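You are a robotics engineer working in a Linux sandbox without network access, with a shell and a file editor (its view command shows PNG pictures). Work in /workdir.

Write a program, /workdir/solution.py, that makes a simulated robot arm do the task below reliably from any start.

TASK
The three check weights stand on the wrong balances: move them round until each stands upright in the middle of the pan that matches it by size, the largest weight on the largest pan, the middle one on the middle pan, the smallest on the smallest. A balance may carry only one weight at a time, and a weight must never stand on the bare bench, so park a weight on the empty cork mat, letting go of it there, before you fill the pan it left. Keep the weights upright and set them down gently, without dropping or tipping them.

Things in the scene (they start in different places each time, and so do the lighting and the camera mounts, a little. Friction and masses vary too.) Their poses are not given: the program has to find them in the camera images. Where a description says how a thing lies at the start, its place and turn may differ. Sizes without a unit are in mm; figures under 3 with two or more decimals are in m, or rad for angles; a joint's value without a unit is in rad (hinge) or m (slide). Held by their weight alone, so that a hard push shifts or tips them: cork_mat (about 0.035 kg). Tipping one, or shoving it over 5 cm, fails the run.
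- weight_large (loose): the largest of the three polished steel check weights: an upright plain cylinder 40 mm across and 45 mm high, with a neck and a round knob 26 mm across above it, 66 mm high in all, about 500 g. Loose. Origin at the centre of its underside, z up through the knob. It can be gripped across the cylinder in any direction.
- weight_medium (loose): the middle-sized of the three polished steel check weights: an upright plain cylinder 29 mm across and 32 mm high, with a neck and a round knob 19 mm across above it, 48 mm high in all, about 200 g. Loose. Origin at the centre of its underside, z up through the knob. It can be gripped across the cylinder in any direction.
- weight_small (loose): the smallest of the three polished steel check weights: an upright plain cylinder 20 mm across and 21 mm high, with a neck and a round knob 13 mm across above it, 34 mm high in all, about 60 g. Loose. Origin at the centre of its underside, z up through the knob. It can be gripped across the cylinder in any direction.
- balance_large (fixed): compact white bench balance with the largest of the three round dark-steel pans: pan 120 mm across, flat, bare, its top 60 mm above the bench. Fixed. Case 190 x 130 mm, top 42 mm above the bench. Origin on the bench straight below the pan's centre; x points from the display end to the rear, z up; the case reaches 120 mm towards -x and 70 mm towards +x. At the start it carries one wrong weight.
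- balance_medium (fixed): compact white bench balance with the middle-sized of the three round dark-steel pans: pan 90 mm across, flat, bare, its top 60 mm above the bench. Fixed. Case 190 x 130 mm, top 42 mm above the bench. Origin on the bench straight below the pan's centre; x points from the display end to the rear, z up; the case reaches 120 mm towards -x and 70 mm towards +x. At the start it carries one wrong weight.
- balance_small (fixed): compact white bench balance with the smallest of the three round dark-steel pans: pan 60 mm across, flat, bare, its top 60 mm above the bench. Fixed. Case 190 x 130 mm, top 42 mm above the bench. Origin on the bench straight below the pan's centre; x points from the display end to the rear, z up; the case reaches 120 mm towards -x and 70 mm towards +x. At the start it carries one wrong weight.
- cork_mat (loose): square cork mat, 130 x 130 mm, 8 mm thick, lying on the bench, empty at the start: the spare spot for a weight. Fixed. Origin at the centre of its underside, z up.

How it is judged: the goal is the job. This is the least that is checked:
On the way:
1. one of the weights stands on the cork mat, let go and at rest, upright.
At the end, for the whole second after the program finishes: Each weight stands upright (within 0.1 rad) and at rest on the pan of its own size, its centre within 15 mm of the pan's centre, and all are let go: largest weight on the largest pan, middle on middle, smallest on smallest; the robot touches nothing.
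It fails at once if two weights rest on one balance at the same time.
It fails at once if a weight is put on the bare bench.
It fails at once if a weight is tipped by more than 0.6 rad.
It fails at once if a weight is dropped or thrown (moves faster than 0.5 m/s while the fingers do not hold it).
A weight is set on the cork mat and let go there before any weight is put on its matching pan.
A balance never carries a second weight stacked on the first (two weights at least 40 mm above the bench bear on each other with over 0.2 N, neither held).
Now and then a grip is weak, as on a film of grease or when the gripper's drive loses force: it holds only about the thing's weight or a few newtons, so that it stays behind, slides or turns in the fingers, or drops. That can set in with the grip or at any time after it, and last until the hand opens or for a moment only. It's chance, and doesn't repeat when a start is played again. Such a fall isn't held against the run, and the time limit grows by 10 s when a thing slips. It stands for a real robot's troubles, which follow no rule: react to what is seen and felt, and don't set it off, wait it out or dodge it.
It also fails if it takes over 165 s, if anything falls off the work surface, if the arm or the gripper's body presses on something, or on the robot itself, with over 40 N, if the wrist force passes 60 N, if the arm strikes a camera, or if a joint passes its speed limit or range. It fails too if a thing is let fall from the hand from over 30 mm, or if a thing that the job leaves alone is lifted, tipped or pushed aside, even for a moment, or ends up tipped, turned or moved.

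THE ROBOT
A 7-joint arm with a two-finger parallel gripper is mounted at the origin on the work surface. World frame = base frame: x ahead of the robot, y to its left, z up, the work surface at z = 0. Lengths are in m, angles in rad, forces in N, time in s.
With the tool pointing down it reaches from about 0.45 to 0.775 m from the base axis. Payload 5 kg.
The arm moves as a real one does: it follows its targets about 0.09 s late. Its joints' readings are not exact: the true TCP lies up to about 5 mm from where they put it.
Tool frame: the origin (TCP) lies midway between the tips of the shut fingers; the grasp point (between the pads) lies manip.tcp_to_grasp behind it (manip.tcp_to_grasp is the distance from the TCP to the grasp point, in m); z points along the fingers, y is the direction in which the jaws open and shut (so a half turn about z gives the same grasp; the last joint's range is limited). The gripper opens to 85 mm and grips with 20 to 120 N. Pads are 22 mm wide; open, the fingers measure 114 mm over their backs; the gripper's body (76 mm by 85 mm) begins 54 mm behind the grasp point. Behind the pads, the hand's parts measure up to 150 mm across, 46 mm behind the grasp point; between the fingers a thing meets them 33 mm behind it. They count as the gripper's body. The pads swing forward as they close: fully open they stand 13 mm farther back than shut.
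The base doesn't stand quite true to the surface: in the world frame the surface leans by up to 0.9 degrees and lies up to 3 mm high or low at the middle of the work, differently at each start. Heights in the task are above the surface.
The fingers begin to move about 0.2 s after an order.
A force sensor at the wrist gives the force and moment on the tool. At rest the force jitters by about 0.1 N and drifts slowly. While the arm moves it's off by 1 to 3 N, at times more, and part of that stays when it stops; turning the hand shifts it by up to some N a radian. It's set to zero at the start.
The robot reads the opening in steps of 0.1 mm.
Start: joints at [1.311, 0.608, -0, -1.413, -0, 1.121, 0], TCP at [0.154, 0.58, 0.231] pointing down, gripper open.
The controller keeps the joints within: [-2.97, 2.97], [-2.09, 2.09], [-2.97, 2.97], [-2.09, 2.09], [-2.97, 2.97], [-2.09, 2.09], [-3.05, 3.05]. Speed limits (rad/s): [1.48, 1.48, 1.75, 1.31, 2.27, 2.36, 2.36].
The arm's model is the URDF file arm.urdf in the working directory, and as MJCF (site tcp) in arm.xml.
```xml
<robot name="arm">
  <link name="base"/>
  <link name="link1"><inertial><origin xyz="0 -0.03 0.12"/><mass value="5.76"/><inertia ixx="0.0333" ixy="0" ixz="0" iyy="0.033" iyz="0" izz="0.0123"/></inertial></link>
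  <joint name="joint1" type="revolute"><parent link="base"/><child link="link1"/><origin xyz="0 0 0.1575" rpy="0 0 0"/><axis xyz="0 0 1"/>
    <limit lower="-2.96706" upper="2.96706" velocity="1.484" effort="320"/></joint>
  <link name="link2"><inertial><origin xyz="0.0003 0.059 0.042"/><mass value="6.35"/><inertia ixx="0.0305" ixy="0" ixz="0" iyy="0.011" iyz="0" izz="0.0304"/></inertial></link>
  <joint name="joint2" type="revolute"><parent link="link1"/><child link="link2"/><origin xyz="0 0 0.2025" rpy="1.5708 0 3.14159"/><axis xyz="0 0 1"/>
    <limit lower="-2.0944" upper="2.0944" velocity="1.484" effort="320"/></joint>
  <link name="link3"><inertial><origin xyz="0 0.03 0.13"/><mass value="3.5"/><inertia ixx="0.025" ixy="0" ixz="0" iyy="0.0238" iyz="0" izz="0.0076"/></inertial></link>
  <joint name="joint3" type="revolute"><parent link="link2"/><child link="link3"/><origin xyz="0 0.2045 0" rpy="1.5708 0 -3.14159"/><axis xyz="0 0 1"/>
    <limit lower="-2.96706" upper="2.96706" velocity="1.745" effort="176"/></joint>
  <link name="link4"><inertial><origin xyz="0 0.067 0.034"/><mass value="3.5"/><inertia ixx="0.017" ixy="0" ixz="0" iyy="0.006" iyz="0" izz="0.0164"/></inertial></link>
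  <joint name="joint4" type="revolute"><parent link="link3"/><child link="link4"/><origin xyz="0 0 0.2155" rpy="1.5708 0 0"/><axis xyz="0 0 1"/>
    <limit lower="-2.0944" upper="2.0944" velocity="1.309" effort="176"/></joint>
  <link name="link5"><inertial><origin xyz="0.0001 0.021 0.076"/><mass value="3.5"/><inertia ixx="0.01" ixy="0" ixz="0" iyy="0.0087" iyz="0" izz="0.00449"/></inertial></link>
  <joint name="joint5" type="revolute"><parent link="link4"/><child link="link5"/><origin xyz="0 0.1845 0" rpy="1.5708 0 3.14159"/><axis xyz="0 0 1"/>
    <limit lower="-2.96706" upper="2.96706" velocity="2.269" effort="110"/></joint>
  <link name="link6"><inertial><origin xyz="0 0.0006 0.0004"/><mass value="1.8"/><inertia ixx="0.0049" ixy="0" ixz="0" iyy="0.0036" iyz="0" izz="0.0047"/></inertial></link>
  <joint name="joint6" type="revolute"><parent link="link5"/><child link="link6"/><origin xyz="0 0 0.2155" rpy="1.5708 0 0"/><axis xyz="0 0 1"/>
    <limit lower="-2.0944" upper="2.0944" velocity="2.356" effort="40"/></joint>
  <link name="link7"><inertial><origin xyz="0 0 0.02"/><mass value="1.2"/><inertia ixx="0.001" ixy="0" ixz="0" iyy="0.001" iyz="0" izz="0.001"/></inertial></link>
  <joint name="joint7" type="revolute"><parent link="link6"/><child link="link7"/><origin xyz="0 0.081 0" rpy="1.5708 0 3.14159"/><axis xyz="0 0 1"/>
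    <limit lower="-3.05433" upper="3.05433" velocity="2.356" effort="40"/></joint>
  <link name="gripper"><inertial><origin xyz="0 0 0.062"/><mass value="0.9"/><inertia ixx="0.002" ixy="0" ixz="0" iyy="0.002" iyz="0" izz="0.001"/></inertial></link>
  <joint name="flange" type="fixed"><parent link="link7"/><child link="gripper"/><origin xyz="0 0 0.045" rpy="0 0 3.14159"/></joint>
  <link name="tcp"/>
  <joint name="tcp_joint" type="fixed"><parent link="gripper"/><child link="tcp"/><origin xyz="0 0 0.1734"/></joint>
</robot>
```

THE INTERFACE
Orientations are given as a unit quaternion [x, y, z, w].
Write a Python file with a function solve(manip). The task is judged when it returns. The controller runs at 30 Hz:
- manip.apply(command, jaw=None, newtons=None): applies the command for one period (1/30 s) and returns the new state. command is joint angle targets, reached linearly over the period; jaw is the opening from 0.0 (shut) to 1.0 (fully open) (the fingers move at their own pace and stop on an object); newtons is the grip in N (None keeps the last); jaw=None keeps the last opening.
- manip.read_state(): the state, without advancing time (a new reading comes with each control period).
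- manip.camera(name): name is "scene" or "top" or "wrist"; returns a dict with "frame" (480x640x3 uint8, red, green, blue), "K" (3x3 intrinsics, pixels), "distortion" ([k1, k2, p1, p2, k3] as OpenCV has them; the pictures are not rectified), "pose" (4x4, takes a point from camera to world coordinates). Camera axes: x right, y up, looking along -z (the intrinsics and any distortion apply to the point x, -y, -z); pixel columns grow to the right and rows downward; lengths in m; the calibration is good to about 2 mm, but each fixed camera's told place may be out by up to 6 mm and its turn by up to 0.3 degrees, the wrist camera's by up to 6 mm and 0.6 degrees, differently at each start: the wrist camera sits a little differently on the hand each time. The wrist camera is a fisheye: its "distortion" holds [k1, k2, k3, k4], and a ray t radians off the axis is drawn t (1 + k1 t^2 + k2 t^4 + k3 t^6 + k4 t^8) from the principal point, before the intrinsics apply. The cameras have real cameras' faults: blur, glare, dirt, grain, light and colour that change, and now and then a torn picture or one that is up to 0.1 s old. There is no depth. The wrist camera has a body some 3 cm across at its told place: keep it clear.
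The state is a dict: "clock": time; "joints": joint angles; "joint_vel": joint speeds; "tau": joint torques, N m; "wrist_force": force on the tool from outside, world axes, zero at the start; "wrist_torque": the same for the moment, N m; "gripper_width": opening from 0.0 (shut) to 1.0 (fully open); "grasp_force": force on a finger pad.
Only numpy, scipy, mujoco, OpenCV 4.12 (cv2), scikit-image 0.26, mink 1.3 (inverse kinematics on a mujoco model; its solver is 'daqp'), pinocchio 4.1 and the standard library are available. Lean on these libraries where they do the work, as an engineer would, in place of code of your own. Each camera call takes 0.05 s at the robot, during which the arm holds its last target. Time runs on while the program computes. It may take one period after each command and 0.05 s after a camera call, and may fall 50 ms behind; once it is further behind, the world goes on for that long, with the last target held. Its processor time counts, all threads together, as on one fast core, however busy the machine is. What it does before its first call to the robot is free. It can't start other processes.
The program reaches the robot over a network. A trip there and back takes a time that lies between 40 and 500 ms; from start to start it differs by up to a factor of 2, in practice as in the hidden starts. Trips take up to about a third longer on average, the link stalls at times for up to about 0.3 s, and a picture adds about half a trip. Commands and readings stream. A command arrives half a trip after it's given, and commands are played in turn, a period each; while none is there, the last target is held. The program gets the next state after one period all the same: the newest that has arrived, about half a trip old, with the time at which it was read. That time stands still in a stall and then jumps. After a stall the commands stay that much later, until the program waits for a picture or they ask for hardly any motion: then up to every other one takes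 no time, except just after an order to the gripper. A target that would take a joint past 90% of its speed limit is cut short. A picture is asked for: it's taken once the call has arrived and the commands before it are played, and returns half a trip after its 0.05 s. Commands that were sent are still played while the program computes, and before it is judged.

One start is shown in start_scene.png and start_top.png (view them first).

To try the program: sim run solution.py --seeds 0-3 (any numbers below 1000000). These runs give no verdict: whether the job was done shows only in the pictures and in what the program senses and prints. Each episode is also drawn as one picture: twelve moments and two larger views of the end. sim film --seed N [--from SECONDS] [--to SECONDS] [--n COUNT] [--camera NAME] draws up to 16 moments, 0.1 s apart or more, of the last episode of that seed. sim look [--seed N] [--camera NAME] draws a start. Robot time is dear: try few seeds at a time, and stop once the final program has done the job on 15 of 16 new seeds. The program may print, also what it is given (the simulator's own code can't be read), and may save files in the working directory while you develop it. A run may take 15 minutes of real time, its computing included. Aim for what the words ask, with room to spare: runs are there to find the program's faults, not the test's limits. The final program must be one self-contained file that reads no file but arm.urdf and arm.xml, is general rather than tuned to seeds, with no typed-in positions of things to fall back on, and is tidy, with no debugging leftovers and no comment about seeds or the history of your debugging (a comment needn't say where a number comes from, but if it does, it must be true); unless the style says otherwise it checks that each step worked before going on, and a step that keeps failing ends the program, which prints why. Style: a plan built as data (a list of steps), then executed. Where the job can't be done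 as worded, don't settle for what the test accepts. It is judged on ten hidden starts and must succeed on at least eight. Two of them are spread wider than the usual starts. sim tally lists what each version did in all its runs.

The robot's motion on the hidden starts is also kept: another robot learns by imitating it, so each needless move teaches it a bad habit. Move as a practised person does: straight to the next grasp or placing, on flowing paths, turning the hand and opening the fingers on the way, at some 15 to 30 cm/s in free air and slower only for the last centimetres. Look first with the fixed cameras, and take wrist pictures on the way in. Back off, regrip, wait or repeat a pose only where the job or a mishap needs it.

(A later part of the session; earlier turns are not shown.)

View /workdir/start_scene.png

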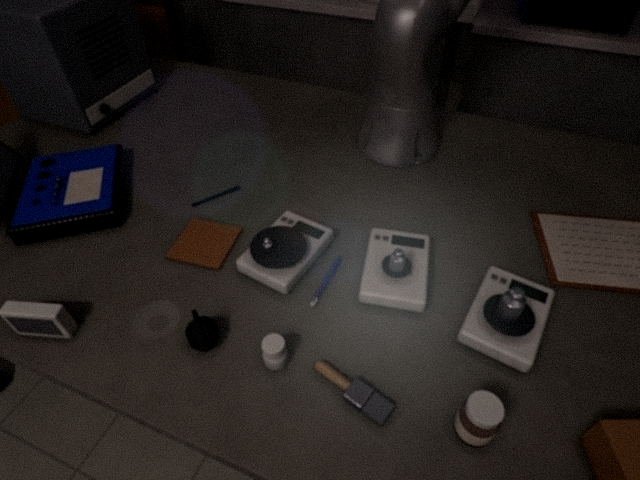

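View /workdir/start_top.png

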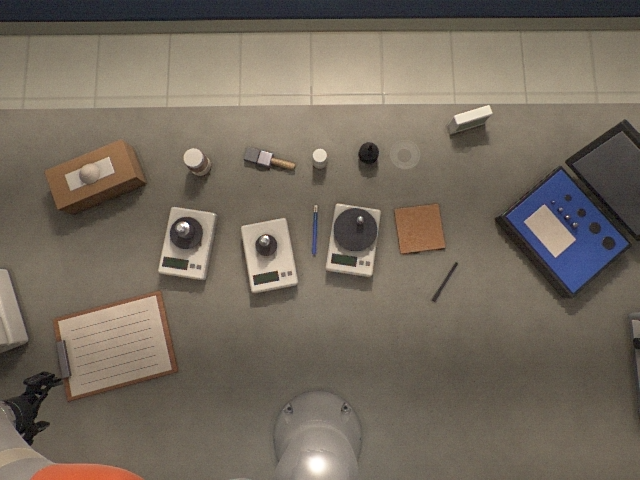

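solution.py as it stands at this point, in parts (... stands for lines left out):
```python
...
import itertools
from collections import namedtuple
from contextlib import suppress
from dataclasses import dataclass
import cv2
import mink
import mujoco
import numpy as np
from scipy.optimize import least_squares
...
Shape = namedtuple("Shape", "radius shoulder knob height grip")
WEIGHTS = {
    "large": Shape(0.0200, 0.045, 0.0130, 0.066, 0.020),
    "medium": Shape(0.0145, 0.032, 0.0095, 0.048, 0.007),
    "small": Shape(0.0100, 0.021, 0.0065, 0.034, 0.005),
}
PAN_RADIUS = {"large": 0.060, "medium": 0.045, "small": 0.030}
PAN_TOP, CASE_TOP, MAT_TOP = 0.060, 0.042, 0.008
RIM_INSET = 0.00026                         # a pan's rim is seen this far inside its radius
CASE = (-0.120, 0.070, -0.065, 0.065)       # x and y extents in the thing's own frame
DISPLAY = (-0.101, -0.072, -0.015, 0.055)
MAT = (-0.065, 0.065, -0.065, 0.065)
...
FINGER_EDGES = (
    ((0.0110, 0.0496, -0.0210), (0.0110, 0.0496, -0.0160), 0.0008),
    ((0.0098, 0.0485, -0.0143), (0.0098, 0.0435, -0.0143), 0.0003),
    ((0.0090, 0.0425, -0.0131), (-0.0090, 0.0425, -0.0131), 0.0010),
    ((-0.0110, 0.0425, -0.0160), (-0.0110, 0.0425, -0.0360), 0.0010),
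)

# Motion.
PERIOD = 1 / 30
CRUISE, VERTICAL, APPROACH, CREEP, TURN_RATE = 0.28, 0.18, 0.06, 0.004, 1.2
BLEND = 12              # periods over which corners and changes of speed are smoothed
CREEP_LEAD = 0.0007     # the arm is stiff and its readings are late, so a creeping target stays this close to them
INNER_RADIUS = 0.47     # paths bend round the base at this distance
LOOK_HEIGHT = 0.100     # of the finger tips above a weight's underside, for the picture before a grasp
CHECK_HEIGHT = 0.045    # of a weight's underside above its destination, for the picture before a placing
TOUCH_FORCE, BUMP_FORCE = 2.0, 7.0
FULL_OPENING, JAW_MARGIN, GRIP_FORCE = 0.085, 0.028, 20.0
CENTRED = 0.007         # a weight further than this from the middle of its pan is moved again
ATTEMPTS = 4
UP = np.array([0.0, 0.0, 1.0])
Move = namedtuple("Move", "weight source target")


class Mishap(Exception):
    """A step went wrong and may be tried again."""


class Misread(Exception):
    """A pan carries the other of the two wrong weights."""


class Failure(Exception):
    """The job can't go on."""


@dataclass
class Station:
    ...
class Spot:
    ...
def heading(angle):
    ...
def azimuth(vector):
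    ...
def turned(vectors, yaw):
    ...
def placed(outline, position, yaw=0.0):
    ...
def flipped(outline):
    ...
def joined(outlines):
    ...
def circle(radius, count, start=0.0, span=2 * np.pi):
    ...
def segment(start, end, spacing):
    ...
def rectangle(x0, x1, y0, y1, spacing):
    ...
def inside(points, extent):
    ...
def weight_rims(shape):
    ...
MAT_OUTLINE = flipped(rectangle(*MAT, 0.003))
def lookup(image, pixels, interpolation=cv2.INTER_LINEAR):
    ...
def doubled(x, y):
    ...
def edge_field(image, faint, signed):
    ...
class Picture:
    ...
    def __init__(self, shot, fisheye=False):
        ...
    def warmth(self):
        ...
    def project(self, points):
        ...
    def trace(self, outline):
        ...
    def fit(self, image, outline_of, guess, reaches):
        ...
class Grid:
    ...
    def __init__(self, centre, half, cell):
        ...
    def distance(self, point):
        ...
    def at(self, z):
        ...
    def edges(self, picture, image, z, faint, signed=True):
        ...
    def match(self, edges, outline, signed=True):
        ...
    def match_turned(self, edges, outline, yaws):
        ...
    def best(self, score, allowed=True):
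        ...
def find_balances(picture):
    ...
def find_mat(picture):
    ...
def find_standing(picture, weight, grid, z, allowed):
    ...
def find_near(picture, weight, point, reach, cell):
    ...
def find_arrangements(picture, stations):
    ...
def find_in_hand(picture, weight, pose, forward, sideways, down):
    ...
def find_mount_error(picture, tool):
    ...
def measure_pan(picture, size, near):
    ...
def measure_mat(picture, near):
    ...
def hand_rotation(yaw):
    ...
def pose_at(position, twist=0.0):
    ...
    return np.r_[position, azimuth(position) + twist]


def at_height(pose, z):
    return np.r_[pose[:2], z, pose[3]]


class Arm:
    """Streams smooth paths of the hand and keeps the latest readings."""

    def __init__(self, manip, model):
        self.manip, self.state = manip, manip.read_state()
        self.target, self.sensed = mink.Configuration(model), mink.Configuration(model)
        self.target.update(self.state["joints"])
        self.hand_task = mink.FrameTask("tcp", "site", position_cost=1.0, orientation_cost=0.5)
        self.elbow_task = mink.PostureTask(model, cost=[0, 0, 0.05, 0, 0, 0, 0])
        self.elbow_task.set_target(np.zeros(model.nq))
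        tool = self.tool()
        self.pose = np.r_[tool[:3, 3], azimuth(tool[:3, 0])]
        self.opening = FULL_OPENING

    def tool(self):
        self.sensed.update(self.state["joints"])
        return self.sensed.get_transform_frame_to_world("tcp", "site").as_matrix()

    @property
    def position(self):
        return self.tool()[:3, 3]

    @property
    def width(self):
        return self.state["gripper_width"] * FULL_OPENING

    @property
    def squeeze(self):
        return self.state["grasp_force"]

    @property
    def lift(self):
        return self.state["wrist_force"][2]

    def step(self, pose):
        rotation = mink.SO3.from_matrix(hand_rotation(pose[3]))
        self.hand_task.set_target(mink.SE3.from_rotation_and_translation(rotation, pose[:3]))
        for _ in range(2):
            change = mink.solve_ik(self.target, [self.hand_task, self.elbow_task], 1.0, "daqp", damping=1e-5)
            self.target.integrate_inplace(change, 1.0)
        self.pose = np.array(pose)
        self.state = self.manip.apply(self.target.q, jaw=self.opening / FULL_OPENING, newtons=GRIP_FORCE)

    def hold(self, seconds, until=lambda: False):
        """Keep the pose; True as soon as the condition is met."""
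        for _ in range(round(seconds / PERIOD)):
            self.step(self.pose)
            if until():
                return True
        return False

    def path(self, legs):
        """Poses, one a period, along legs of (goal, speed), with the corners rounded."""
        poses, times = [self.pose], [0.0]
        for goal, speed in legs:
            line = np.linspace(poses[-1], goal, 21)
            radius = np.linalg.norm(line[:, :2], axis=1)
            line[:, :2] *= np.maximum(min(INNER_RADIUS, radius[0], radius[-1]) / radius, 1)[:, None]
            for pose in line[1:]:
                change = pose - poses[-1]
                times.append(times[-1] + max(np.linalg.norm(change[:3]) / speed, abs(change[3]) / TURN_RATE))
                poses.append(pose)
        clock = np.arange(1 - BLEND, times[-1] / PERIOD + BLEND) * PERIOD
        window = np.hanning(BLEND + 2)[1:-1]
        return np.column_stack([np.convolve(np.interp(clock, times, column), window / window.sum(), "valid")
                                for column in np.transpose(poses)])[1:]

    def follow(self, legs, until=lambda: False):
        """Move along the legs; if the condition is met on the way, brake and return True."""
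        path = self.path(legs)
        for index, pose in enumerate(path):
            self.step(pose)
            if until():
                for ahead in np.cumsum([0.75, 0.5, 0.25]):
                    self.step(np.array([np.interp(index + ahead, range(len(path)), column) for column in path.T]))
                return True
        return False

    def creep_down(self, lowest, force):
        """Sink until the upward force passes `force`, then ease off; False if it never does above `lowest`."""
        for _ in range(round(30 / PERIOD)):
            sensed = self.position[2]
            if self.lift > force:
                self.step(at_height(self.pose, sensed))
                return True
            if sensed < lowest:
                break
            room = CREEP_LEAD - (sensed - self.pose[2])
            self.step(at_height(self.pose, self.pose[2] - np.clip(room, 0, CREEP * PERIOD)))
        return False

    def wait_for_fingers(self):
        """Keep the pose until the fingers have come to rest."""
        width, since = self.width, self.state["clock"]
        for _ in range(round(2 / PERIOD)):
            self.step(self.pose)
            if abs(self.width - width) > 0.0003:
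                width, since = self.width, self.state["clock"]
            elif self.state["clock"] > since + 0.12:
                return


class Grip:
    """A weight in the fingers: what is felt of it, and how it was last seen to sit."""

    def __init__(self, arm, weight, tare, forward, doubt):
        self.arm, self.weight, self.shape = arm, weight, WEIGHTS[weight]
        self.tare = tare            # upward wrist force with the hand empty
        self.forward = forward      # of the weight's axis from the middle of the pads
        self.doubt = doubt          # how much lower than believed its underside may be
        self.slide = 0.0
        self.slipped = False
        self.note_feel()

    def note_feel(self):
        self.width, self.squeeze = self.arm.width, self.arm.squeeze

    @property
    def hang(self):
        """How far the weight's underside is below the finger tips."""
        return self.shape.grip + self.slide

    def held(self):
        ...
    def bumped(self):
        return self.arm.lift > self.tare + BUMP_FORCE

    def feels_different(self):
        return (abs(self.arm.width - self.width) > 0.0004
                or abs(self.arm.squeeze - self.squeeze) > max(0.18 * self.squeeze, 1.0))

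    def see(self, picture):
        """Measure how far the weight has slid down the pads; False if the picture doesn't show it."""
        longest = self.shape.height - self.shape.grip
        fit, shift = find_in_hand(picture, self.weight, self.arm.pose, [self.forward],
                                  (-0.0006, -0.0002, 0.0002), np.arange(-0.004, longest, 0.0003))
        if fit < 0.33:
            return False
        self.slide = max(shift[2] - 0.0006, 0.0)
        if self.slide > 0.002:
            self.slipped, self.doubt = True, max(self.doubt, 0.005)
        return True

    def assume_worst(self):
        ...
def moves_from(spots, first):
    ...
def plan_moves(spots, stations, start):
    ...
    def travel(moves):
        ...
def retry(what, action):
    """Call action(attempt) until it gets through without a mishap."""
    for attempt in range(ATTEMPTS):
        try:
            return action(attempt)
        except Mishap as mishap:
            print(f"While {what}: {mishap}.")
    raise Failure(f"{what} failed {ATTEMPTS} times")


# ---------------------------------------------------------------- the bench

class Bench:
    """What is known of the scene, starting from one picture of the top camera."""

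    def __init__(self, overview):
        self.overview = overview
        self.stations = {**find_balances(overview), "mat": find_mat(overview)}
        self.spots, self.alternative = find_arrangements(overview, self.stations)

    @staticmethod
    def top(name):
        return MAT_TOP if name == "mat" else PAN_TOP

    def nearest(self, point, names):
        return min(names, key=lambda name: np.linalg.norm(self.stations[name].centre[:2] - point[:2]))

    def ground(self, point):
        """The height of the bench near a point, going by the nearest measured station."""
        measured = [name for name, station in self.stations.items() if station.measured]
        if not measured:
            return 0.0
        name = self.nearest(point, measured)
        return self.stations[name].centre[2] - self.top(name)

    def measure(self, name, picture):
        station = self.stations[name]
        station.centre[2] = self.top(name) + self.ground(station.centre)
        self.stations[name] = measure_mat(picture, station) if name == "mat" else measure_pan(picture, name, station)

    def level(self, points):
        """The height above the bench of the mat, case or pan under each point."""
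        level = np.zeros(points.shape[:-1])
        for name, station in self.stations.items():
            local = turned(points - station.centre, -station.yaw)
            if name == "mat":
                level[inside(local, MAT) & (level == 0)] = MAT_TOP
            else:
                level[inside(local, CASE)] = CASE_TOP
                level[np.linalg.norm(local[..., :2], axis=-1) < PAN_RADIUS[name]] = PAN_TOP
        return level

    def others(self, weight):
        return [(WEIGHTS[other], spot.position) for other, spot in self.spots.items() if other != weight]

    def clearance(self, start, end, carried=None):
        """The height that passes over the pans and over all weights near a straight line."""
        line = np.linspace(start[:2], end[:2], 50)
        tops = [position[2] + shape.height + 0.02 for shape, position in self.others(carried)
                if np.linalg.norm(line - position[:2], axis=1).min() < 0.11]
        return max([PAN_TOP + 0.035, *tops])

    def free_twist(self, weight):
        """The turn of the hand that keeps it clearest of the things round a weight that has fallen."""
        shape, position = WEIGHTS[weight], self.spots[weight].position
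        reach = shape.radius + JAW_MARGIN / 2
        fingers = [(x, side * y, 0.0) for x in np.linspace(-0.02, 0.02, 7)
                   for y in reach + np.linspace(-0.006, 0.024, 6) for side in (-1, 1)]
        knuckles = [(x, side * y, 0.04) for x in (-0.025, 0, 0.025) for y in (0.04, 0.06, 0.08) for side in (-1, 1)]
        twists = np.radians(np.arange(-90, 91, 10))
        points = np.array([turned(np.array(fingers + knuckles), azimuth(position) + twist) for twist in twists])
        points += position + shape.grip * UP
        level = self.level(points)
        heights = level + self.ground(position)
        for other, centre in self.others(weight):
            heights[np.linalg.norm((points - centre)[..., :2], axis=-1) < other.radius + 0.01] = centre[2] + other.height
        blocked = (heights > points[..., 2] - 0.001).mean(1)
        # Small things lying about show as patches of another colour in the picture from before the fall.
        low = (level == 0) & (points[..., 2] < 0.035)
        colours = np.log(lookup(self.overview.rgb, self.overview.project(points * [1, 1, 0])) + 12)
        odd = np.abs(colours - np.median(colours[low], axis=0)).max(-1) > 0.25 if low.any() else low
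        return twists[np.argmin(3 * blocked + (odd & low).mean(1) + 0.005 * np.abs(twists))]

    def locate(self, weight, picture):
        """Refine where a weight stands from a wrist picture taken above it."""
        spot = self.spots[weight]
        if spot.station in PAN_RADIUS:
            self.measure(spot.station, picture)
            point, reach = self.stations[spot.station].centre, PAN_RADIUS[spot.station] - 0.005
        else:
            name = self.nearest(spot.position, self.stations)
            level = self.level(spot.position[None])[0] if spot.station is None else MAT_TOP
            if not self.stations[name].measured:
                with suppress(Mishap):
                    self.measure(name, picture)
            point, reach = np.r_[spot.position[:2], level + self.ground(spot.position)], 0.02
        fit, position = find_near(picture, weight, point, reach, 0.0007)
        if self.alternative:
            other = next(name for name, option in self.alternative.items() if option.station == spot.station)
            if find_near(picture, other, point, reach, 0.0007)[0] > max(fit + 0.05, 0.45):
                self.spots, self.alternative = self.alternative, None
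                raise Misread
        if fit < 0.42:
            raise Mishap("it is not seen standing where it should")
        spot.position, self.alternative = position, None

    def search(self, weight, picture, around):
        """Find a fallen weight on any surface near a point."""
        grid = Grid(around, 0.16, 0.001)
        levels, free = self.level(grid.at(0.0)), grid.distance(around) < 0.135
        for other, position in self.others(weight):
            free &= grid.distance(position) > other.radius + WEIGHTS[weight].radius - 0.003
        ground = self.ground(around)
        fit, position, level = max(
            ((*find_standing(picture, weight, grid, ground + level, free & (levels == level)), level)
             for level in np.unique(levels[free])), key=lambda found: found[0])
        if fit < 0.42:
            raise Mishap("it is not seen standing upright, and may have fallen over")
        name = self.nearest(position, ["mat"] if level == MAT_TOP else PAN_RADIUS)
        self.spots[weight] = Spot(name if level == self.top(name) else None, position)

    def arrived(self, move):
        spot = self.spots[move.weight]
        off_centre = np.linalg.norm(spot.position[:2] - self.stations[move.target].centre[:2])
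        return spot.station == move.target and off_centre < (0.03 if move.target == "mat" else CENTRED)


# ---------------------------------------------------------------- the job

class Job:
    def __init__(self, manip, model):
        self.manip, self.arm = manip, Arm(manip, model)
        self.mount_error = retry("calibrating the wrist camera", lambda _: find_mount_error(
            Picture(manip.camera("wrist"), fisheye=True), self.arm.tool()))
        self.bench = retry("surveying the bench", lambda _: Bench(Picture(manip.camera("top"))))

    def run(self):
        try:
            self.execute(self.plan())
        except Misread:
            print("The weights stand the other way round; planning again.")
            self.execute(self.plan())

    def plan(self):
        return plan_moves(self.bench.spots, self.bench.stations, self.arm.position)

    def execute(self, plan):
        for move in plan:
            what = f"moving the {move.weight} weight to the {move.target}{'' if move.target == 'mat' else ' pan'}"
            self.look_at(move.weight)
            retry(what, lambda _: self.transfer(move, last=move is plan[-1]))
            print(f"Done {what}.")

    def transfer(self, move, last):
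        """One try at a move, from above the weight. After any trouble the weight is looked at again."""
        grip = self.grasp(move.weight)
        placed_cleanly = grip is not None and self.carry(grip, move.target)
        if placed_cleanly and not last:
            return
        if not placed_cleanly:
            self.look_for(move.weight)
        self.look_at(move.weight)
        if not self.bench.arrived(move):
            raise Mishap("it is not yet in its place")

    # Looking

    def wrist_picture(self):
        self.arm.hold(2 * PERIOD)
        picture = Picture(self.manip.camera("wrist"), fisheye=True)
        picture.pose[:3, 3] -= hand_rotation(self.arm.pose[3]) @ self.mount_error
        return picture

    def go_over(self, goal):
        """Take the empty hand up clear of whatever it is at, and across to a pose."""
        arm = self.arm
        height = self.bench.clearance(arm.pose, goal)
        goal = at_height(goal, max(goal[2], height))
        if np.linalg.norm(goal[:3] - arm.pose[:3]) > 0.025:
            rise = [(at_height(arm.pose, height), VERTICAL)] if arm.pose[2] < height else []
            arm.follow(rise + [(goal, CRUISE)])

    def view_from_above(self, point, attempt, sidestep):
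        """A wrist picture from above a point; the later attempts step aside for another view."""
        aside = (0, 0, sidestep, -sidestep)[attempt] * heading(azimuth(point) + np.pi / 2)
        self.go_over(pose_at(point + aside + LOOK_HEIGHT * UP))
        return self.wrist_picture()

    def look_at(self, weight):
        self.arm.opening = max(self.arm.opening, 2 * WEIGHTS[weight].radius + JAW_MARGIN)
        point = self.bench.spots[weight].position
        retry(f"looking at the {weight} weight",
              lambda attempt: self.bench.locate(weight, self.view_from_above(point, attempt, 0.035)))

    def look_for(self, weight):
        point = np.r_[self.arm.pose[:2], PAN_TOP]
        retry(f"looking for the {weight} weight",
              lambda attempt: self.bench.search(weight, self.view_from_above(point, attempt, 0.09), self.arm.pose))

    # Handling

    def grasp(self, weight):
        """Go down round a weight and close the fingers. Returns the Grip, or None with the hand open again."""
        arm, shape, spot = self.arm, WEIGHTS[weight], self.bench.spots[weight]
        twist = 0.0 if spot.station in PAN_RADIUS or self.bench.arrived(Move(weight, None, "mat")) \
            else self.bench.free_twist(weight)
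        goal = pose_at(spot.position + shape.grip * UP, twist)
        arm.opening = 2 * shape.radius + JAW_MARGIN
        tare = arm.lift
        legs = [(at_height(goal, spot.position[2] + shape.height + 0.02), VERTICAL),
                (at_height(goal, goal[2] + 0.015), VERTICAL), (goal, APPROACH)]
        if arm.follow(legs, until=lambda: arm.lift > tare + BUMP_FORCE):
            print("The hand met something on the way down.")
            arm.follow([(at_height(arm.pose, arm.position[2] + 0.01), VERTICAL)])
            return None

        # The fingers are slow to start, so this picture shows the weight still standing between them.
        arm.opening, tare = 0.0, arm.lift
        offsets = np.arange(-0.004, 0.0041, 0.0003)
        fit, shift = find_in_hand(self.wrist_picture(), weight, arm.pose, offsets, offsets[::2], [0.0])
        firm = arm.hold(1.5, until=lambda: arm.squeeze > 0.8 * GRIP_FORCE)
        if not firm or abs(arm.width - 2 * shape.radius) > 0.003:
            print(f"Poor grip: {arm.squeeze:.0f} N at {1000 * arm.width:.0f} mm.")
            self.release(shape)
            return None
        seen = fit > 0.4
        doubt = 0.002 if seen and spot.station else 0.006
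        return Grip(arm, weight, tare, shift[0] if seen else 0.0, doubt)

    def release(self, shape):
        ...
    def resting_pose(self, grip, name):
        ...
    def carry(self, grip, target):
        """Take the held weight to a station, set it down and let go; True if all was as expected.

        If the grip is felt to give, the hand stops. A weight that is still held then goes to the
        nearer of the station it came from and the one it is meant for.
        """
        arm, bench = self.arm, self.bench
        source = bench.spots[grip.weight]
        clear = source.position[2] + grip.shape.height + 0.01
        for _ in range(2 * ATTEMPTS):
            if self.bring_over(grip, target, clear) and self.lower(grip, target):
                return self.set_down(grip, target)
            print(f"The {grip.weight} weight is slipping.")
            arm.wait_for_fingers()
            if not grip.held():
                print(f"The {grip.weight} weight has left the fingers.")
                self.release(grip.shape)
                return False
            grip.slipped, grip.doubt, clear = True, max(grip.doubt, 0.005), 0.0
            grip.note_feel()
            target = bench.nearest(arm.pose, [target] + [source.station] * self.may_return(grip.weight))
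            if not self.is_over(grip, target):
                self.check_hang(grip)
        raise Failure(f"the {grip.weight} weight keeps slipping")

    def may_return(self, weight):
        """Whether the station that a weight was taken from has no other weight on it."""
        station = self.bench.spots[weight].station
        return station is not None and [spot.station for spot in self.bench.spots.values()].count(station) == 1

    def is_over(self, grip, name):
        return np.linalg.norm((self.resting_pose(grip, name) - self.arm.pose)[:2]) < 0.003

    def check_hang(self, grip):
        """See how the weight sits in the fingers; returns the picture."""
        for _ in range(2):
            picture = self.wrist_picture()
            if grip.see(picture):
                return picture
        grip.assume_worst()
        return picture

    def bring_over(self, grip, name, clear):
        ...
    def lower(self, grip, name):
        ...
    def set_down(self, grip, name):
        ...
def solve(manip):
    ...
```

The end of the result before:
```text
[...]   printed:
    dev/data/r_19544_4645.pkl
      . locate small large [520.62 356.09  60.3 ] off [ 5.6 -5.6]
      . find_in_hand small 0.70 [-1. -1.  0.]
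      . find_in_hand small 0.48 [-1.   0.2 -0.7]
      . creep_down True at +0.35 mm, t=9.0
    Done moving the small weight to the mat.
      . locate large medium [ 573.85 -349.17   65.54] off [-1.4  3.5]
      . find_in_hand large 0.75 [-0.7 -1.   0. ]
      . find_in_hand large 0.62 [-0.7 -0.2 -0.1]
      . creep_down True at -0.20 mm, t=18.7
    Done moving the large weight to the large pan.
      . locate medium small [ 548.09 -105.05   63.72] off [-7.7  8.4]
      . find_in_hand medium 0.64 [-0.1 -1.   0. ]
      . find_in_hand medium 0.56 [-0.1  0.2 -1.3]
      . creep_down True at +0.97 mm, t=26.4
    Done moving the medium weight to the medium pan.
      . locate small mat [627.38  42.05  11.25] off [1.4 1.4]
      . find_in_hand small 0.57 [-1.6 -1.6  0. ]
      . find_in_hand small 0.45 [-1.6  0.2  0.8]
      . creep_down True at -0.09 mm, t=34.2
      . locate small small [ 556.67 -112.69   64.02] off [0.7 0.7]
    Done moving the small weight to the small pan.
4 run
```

```bash
cd /workdir; python3 dev/plot.py dev/data/r_19544_4640.pkl 20 46; ls -t pics | head -4; sim film --seed 74 --from 32.5 --to 39 --n 16 --camera wrist
```

View /workdir/dev/o.png

```text
film_24_96.png
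film_24_78.png
film_24_74.png
film_24_44.png
picture: /workdir/pics/part_3_74.png
```

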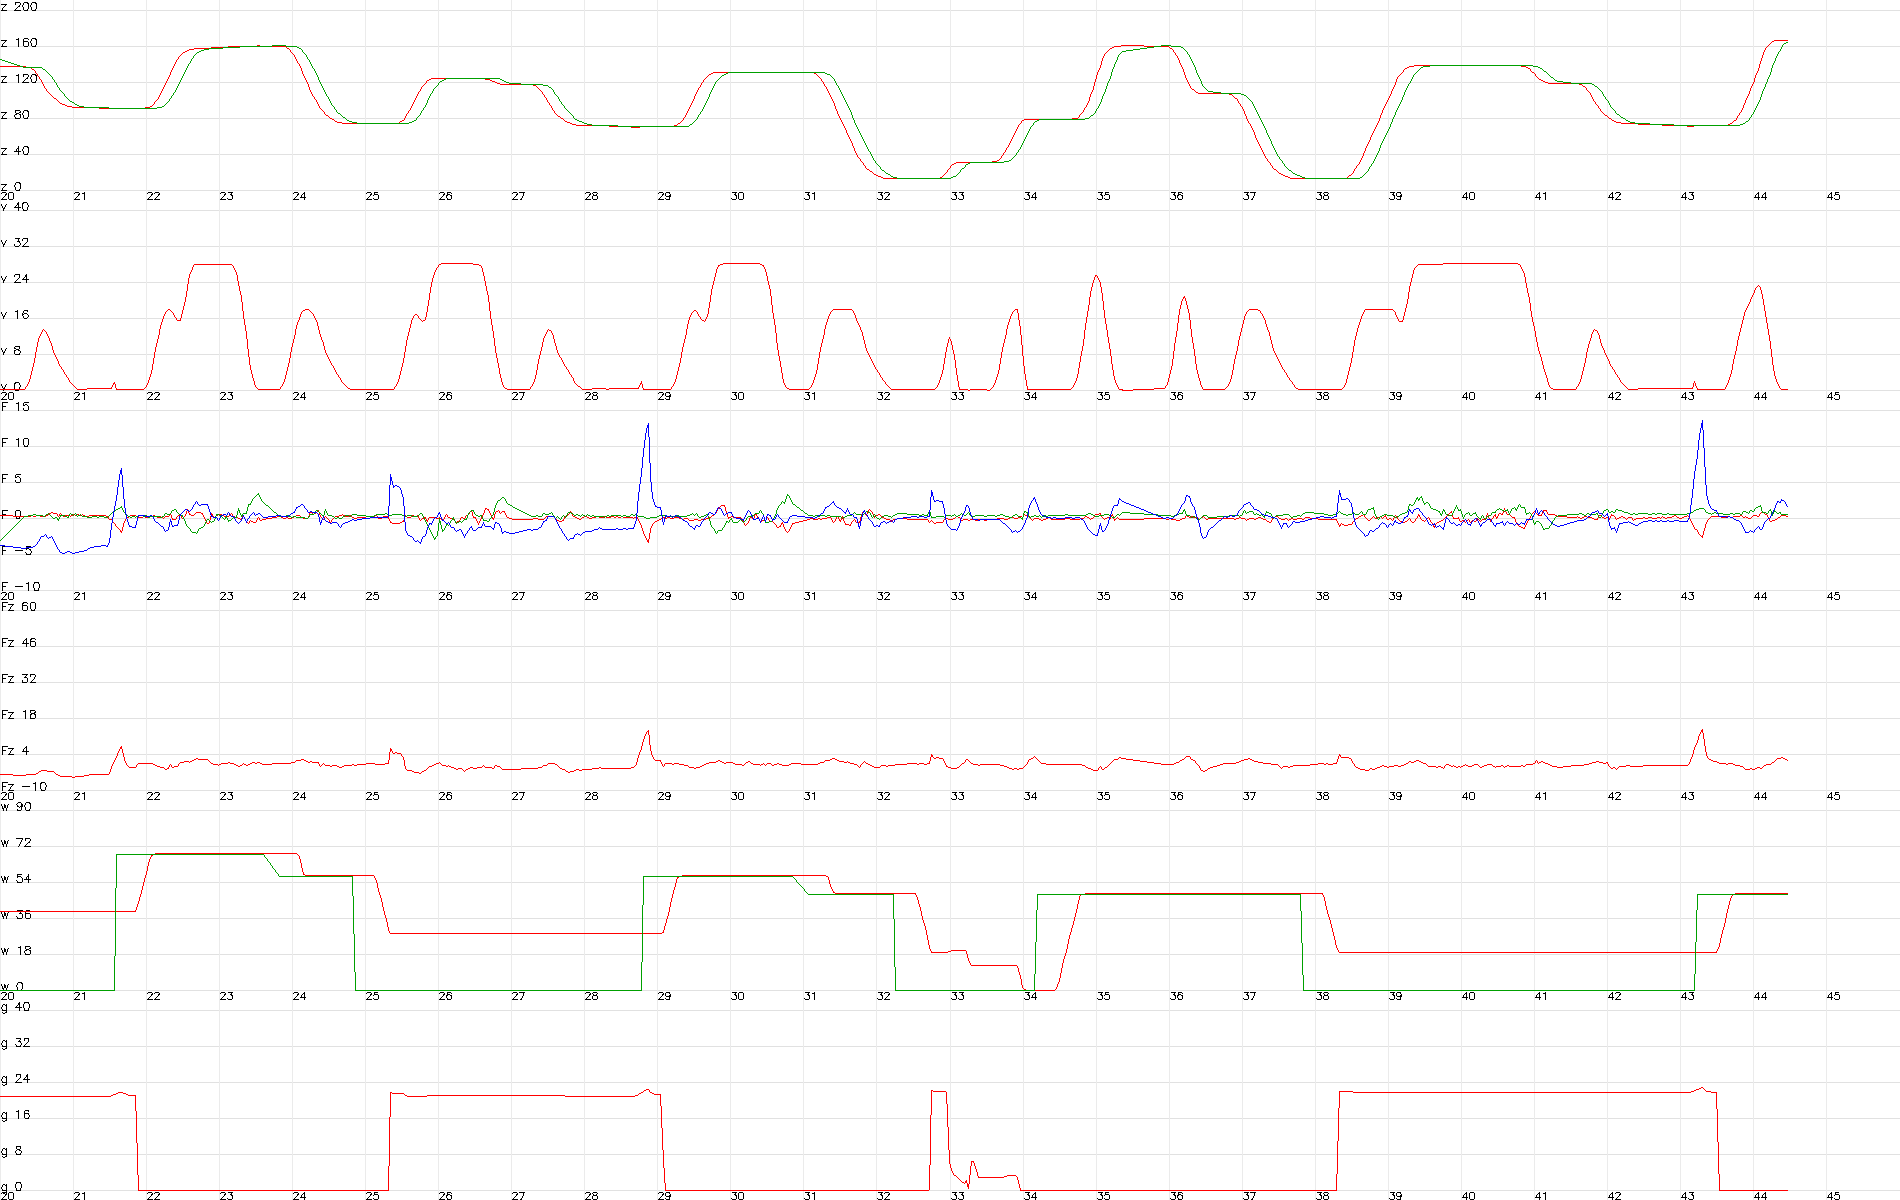

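```bash
cd /workdir; python3 - <<'E'
s=open('solution.py').read()
def rep(a,b):
    global s
    assert s.count(a)==1,a
    s=s.replace(a,b)
def between(a,b,new):
    global s
    i=s.index(a); j=s.index(b,i) if b else len(s); s=s[:i]+new+s[j:]
rep("CRUISE, VERTICAL, APPROACH, CREEP, TURN_RATE = 0.28, 0.18, 0.06, 0.004, 1.2\n","""CRUISE, VERTICAL, APPROACH, CREEP = 0.28, 0.18, 0.06, 0.004
TURN_RATE, ELBOW_RATE = 1.2, 0.9
SHOULDER_HEIGHT, UPPER_ARM, FOREARM, HAND_LENGTH = 0.36, 0.42, 0.40, 0.2994
REACH = (0.42, 0.79)
""")
rep('''class Arm:
''','''def elbow_bend(pose):
    wrist = pose[:3] + (HAND_LENGTH - SHOULDER_HEIGHT) * UP
    return np.arccos(min((wrist @ wrist - UPPER_ARM ** 2 - FOREARM ** 2) / (2 * UPPER_ARM * FOREARM), 1.0))


class Arm:
''')
rep('''max(np.linalg.norm(change[:3]) / speed, abs(change[3]) / TURN_RATE))''','''max(np.linalg.norm(change[:3]) / speed, abs(change[3]) / TURN_RATE,
                                             abs(elbow_bend(pose) - elbow_bend(poses[-1])) / ELBOW_RATE))''')
between('    def see(self','# ------','''    def possible_slides(self):
        """The least and the most that the weight can have slid, given the part that the fingers are on."""
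        off_cylinder = self.shape.shoulder - self.shape.grip
        if self.arm.width > self.shape.radius + self.shape.knob:
            return 0.0, off_cylinder
        return off_cylinder, self.shape.height - self.shape.grip

    def see(self, picture):
        """Measure how far the weight has slid down the pads; False if the picture doesn't show it."""
        least, most = self.possible_slides()
        fit, shift = find_in_hand(picture, self.weight, self.arm.pose, [self.forward],
                                  (-0.0006, -0.0002, 0.0002), np.arange(least - 0.004, most + 0.003, 0.0003))
        if fit < 0.33:
            return False
        self.slide = max(shift[2] - 0.0006, 0.0)
        if self.slide > 0.002:
            self.note_slip()
        return True

    def assume_worst(self):
        least, most = self.possible_slides()
        self.slide, self.doubt, self.slipped = least, most - least + 0.003, True


''')
rep('''    @property
    def hang(self):''','''    def note_slip(self):
        self.slipped, self.doubt = True, max(self.doubt, 0.005)

    @property
    def hang(self):''')
rep('''    """A pan carries the other of the two wrong weights."""
''','''    """A pan carries the other of the two wrong weights, which is the exception's argument."""
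''')
rep("raise Misread\n","raise Misread(other)\n")
between('    def run(self):','    # Looking','''    def run(self):
        try:
            self.execute(plan_moves(self.bench.spots, self.bench.stations, self.arm.position))
        except Misread as misread:
            print(f"The weight below the hand is the {misread} one; planning again.")
            self.execute(moves_from(self.bench.spots, *misread.args))

    def execute(self, plan):
        for move in plan:
            what = f"moving the {move.weight} weight to the {move.target}{'' if move.target == 'mat' else ' pan'}"
            self.look_at(move.weight)
            retry(what, lambda _: self.transfer(move, last=move is plan[-1]))
            print(f"Done {what}.")

    def transfer(self, move, last):
        """One try at a move, from above the weight. After any trouble, and at the end, the result is looked at."""
        grip = self.grasp(move.weight)
        if grip is None or not self.carry(grip, move.target):
            self.look_for(move.weight)
        elif last:
            self.look_at(move.weight)
        if not self.bench.arrived(move):
            raise Mishap("it is not yet in its place")

''')
between('    def look_for(','    # Handling','''    def look_for(self, weight):
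        """Find a weight that may be anywhere near the hand, and end up above it."""
        point = np.r_[self.arm.pose[:2], max(self.arm.pose[2] - LOOK_HEIGHT, PAN_TOP / 2)]

        def search(attempt):
            picture = self.view_from_above(point, attempt, 0.09)
            self.bench.search(weight, picture, self.arm.pose)
            if np.linalg.norm(self.bench.spots[weight].position[:2] - self.arm.pose[:2]) > 0.03:
                picture = self.view_from_above(self.bench.spots[weight].position, 0, 0.0)
            self.bench.locate(weight, picture)

        retry(f"looking for the {weight} weight", search)

''')
rep('''        twist = 0.0 if spot.station in PAN_RADIUS or self.bench.arrived(Move(weight, None, "mat")) \\
            else self.bench.free_twist(weight)
        goal = pose_at(spot.position + shape.grip * UP, twist)
''','''        if not REACH[0] < np.linalg.norm(spot.position[:2]) < REACH[1]:
            raise Failure(f"the {weight} weight is out of reach")
        in_the_open = spot.station in PAN_RADIUS or self.bench.stands_at(weight, "mat")
        goal = pose_at(spot.position + shape.grip * UP, 0.0 if in_the_open else self.bench.free_twist(weight))
''')
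rep('''        legs = [(at_height(goal, spot.position[2] + shape.height + 0.02), VERTICAL),
''','''        above = spot.position[2] + shape.height + 0.02 if in_the_open else arm.pose[2]
        legs = [(at_height(goal, above), VERTICAL),
''')
between('    def arrived(','# ------','''    def stands_at(self, weight, name):
        spot = self.spots[weight]
        off_centre = np.linalg.norm(spot.position[:2] - self.stations[name].centre[:2])
        return spot.station == name and off_centre < (0.015 if name == "mat" else CENTRED)

    def is_free_for(self, weight, name):
        return name is not None and all(spot.station != name for other, spot in self.spots.items() if other != weight)


''')
rep("self.bench.arrived(move)","self.bench.stands_at(move.weight, move.target)")
between('''        for _ in range(2 * ATTEMPTS):''','    def check_hang','''        for _ in range(2 * ATTEMPTS):
            if (self.is_over(grip, target) or self.bring_over(grip, target, clear)) and self.lower(grip, target):
                return self.set_down(grip, target)
            arm.wait_for_fingers()
            if not grip.held():
                print(f"The {grip.weight} weight has left the fingers.")
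                self.release(grip.shape)
                return False
            print(f"The {grip.weight} weight is slipping.")
            grip.note_slip()
            grip.note_feel()
            if bench.is_free_for(grip.weight, source.station):
                target = bench.nearest(arm.pose, [target, source.station])
            if not self.is_over(grip, target):
                self.check_hang(grip)
        raise Failure(f"the {grip.weight} weight keeps slipping")

    def is_over(self, grip, name):
        """Whether the weight can go straight down: to the middle of a station, or back to where it stood on it."""
        source = self.bench.spots[grip.weight]
        goal = source.position if source.station == name and grip.slipped else self.resting_pose(grip, name)
        return grip.slipped and np.linalg.norm(goal[:2] - self.arm.pose[:2]) < 0.005

''')
open('solution.py','w').write(s)
E
sed -n '/^class Job/,$p' solution.py
```

```text
class Job:
    def __init__(self, manip, model):
        self.manip, self.arm = manip, Arm(manip, model)
        self.mount_error = retry("calibrating the wrist camera", lambda _: find_mount_error(
            Picture(manip.camera("wrist"), fisheye=True), self.arm.tool()))
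        self.bench = retry("surveying the bench", lambda _: Bench(Picture(manip.camera("top"))))

    def run(self):
        try:
            self.execute(plan_moves(self.bench.spots, self.bench.stations, self.arm.position))
        except Misread as misread:
            print(f"The weight below the hand is the {misread} one; planning again.")
            self.execute(moves_from(self.bench.spots, *misread.args))

    def execute(self, plan):
        for move in plan:
            what = f"moving the {move.weight} weight to the {move.target}{'' if move.target == 'mat' else ' pan'}"
            self.look_at(move.weight)
            retry(what, lambda _: self.transfer(move, last=move is plan[-1]))
            print(f"Done {what}.")

    def transfer(self, move, last):
        """One try at a move, from above the weight. After any trouble, and at the end, the result is looked at."""
        grip = self.grasp(move.weight)
        if grip is None or not self.carry(grip, move.target):
            self.look_for(move.weight)
        elif last:
            self.look_at(move.weight)
        if not self.bench.stands_at(move.weight, move.target):
            raise Mishap("it is not yet in its place")

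    # Looking

    def wrist_picture(self):
        self.arm.hold(2 * PERIOD)
        picture = Picture(self.manip.camera("wrist"), fisheye=True)
        picture.pose[:3, 3] -= hand_rotation(self.arm.pose[3]) @ self.mount_error
        return picture

    def go_over(self, goal):
        """Take the empty hand up clear of whatever it is at, and across to a pose."""
        arm = self.arm
        height = self.bench.clearance(arm.pose, goal)
        goal = at_height(goal, max(goal[2], height))
        if np.linalg.norm(goal[:3] - arm.pose[:3]) > 0.025:
            rise = [(at_height(arm.pose, height), VERTICAL)] if arm.pose[2] < height else []
            arm.follow(rise + [(goal, CRUISE)])

    def view_from_above(self, point, attempt, sidestep):
        """A wrist picture from above a point; the later attempts step aside for another view."""
        aside = (0, 0, sidestep, -sidestep)[attempt] * heading(azimuth(point) + np.pi / 2)
        self.go_over(pose_at(point + aside + LOOK_HEIGHT * UP))
        return self.wrist_picture()

    def look_at(self, weight):
        self.arm.opening = max(self.arm.opening, 2 * WEIGHTS[weight].radius + JAW_MARGIN)
        point = self.bench.spots[weight].position
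        retry(f"looking at the {weight} weight",
              lambda attempt: self.bench.locate(weight, self.view_from_above(point, attempt, 0.035)))

    def look_for(self, weight):
        """Find a weight that may be anywhere near the hand, and end up above it."""
        point = np.r_[self.arm.pose[:2], max(self.arm.pose[2] - LOOK_HEIGHT, PAN_TOP / 2)]

        def search(attempt):
            picture = self.view_from_above(point, attempt, 0.09)
            self.bench.search(weight, picture, self.arm.pose)
            if np.linalg.norm(self.bench.spots[weight].position[:2] - self.arm.pose[:2]) > 0.03:
                picture = self.view_from_above(self.bench.spots[weight].position, 0, 0.0)
            self.bench.locate(weight, picture)

        retry(f"looking for the {weight} weight", search)

    # Handling

    def grasp(self, weight):
        """Go down round a weight and close the fingers. Returns the Grip, or None with the hand open again."""
        arm, shape, spot = self.arm, WEIGHTS[weight], self.bench.spots[weight]
        if not REACH[0] < np.linalg.norm(spot.position[:2]) < REACH[1]:
            raise Failure(f"the {weight} weight is out of reach")
        in_the_open = spot.station in PAN_RADIUS or self.bench.stands_at(weight, "mat")
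        goal = pose_at(spot.position + shape.grip * UP, 0.0 if in_the_open else self.bench.free_twist(weight))
        arm.opening = 2 * shape.radius + JAW_MARGIN
        tare = arm.lift
        above = spot.position[2] + shape.height + 0.02 if in_the_open else arm.pose[2]
        legs = [(at_height(goal, above), VERTICAL),
                (at_height(goal, goal[2] + 0.015), VERTICAL), (goal, APPROACH)]
        if arm.follow(legs, until=lambda: arm.lift > tare + BUMP_FORCE):
            print("The hand met something on the way down.")
            arm.follow([(at_height(arm.pose, arm.position[2] + 0.01), VERTICAL)])
            return None

        # The fingers are slow to start, so this picture shows the weight still standing between them.
        arm.opening, tare = 0.0, arm.lift
        offsets = np.arange(-0.004, 0.0041, 0.0003)
        fit, shift = find_in_hand(self.wrist_picture(), weight, arm.pose, offsets, offsets[::2], [0.0])
        firm = arm.hold(1.5, until=lambda: arm.squeeze > 0.8 * GRIP_FORCE)
        if not firm or abs(arm.width - 2 * shape.radius) > 0.003:
            print(f"Poor grip: {arm.squeeze:.0f} N at {1000 * arm.width:.0f} mm.")
            self.release(shape)
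            return None
        seen = fit > 0.4
        doubt = 0.002 if seen and spot.station else 0.006
        return Grip(arm, weight, tare, shift[0] if seen else 0.0, doubt)

    def release(self, shape):
        arm = self.arm
        arm.opening = 2 * shape.radius + JAW_MARGIN
        if not arm.hold(3.0, until=lambda: arm.width > 2 * shape.radius + 0.004 and arm.squeeze < 0.5):
            raise Failure("the fingers don't open")

    def resting_pose(self, grip, name):
        """The hand's pose with the held weight standing in the middle of a station."""
        centre = self.bench.stations[name].centre
        return pose_at(centre - grip.forward * heading(azimuth(centre)) + grip.hang * UP)

    def carry(self, grip, target):
        """Take the held weight to a station, set it down and let go; True if all was as expected.

        If the grip is felt to give, the hand stops. A weight that is still held then goes to the
        nearer of the station it came from and the one it is meant for.
        """
        arm, bench = self.arm, self.bench
        source = bench.spots[grip.weight]
        clear = source.position[2] + grip.shape.height + 0.01
        for _ in range(2 * ATTEMPTS):
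            if (self.is_over(grip, target) or self.bring_over(grip, target, clear)) and self.lower(grip, target):
                return self.set_down(grip, target)
            arm.wait_for_fingers()
            if not grip.held():
                print(f"The {grip.weight} weight has left the fingers.")
                self.release(grip.shape)
                return False
            print(f"The {grip.weight} weight is slipping.")
            grip.note_slip()
            grip.note_feel()
            if bench.is_free_for(grip.weight, source.station):
                target = bench.nearest(arm.pose, [target, source.station])
            if not self.is_over(grip, target):
                self.check_hang(grip)
        raise Failure(f"the {grip.weight} weight keeps slipping")

    def is_over(self, grip, name):
        """Whether the weight can go straight down: to the middle of a station, or back to where it stood on it."""
        source = self.bench.spots[grip.weight]
        goal = source.position if source.station == name and grip.slipped else self.resting_pose(grip, name)
        return grip.slipped and np.linalg.norm(goal[:2] - self.arm.pose[:2]) < 0.005

    def check_hang(self, grip):
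        """See how the weight sits in the fingers; returns the picture."""
        for _ in range(2):
            picture = self.wrist_picture()
            if grip.see(picture):
                return picture
        grip.assume_worst()
        return picture

    def bring_over(self, grip, name, clear):
        """Lift the weight, at least until the finger tips are at `clear`, and take it above a station."""
        arm, goal = self.arm, self.resting_pose(grip, name)
        goal[2] += CHECK_HEIGHT + grip.doubt
        height = max(self.bench.clearance(arm.pose, goal, grip.weight) + grip.hang + grip.doubt, clear, goal[2])
        legs = [(at_height(arm.pose, height), VERTICAL), (at_height(goal, height), CRUISE), (goal, VERTICAL)]
        return not arm.follow(legs, until=grip.feels_different)

    def lower(self, grip, name):
        """Check the weight and, if need be, the station, then go down to just above it."""
        arm = self.arm
        picture = self.check_hang(grip)
        if not self.bench.stations[name].measured:
            try:
                self.bench.measure(name, picture)
                grip.doubt += 0.001
            except Mishap as mishap:
                print(f"Feeling for the surface, as {mishap}.")
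                grip.doubt += 0.012
        goal = self.resting_pose(grip, name)
        goal[2] = min(goal[2] + grip.doubt, arm.pose[2])
        legs = [(at_height(goal, min(goal[2] + 0.015, arm.pose[2])), VERTICAL), (goal, APPROACH)]
        return not arm.follow(legs, until=lambda: grip.bumped() or grip.feels_different()) or grip.bumped()

    def set_down(self, grip, name):
        arm, station = self.arm, self.bench.stations[name]
        expected = self.resting_pose(grip, name)[2]
        lowest = expected - (0.004 if station.measured else 0.012)
        touched = arm.creep_down(lowest, min(arm.lift + TOUCH_FORCE, grip.tare + BUMP_FORCE))
        as_expected = touched and not grip.slipped and (abs(arm.pose[2] - expected) < 0.003 or not station.measured)
        if as_expected and name == "mat":
            station.centre[2], station.measured = arm.pose[2] - grip.hang, True
        self.release(grip.shape)
        self.bench.spots[grip.weight] = Spot(name, station.centre.copy())
        return as_expected


def solve(manip):
    cv2.setNumThreads(1)
    model = mujoco.MjModel.from_xml_path("arm.xml")
    try:
        Job(manip, model).run()
    except Failure as failure:
        print(f"Stopped: {failure}.")
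```

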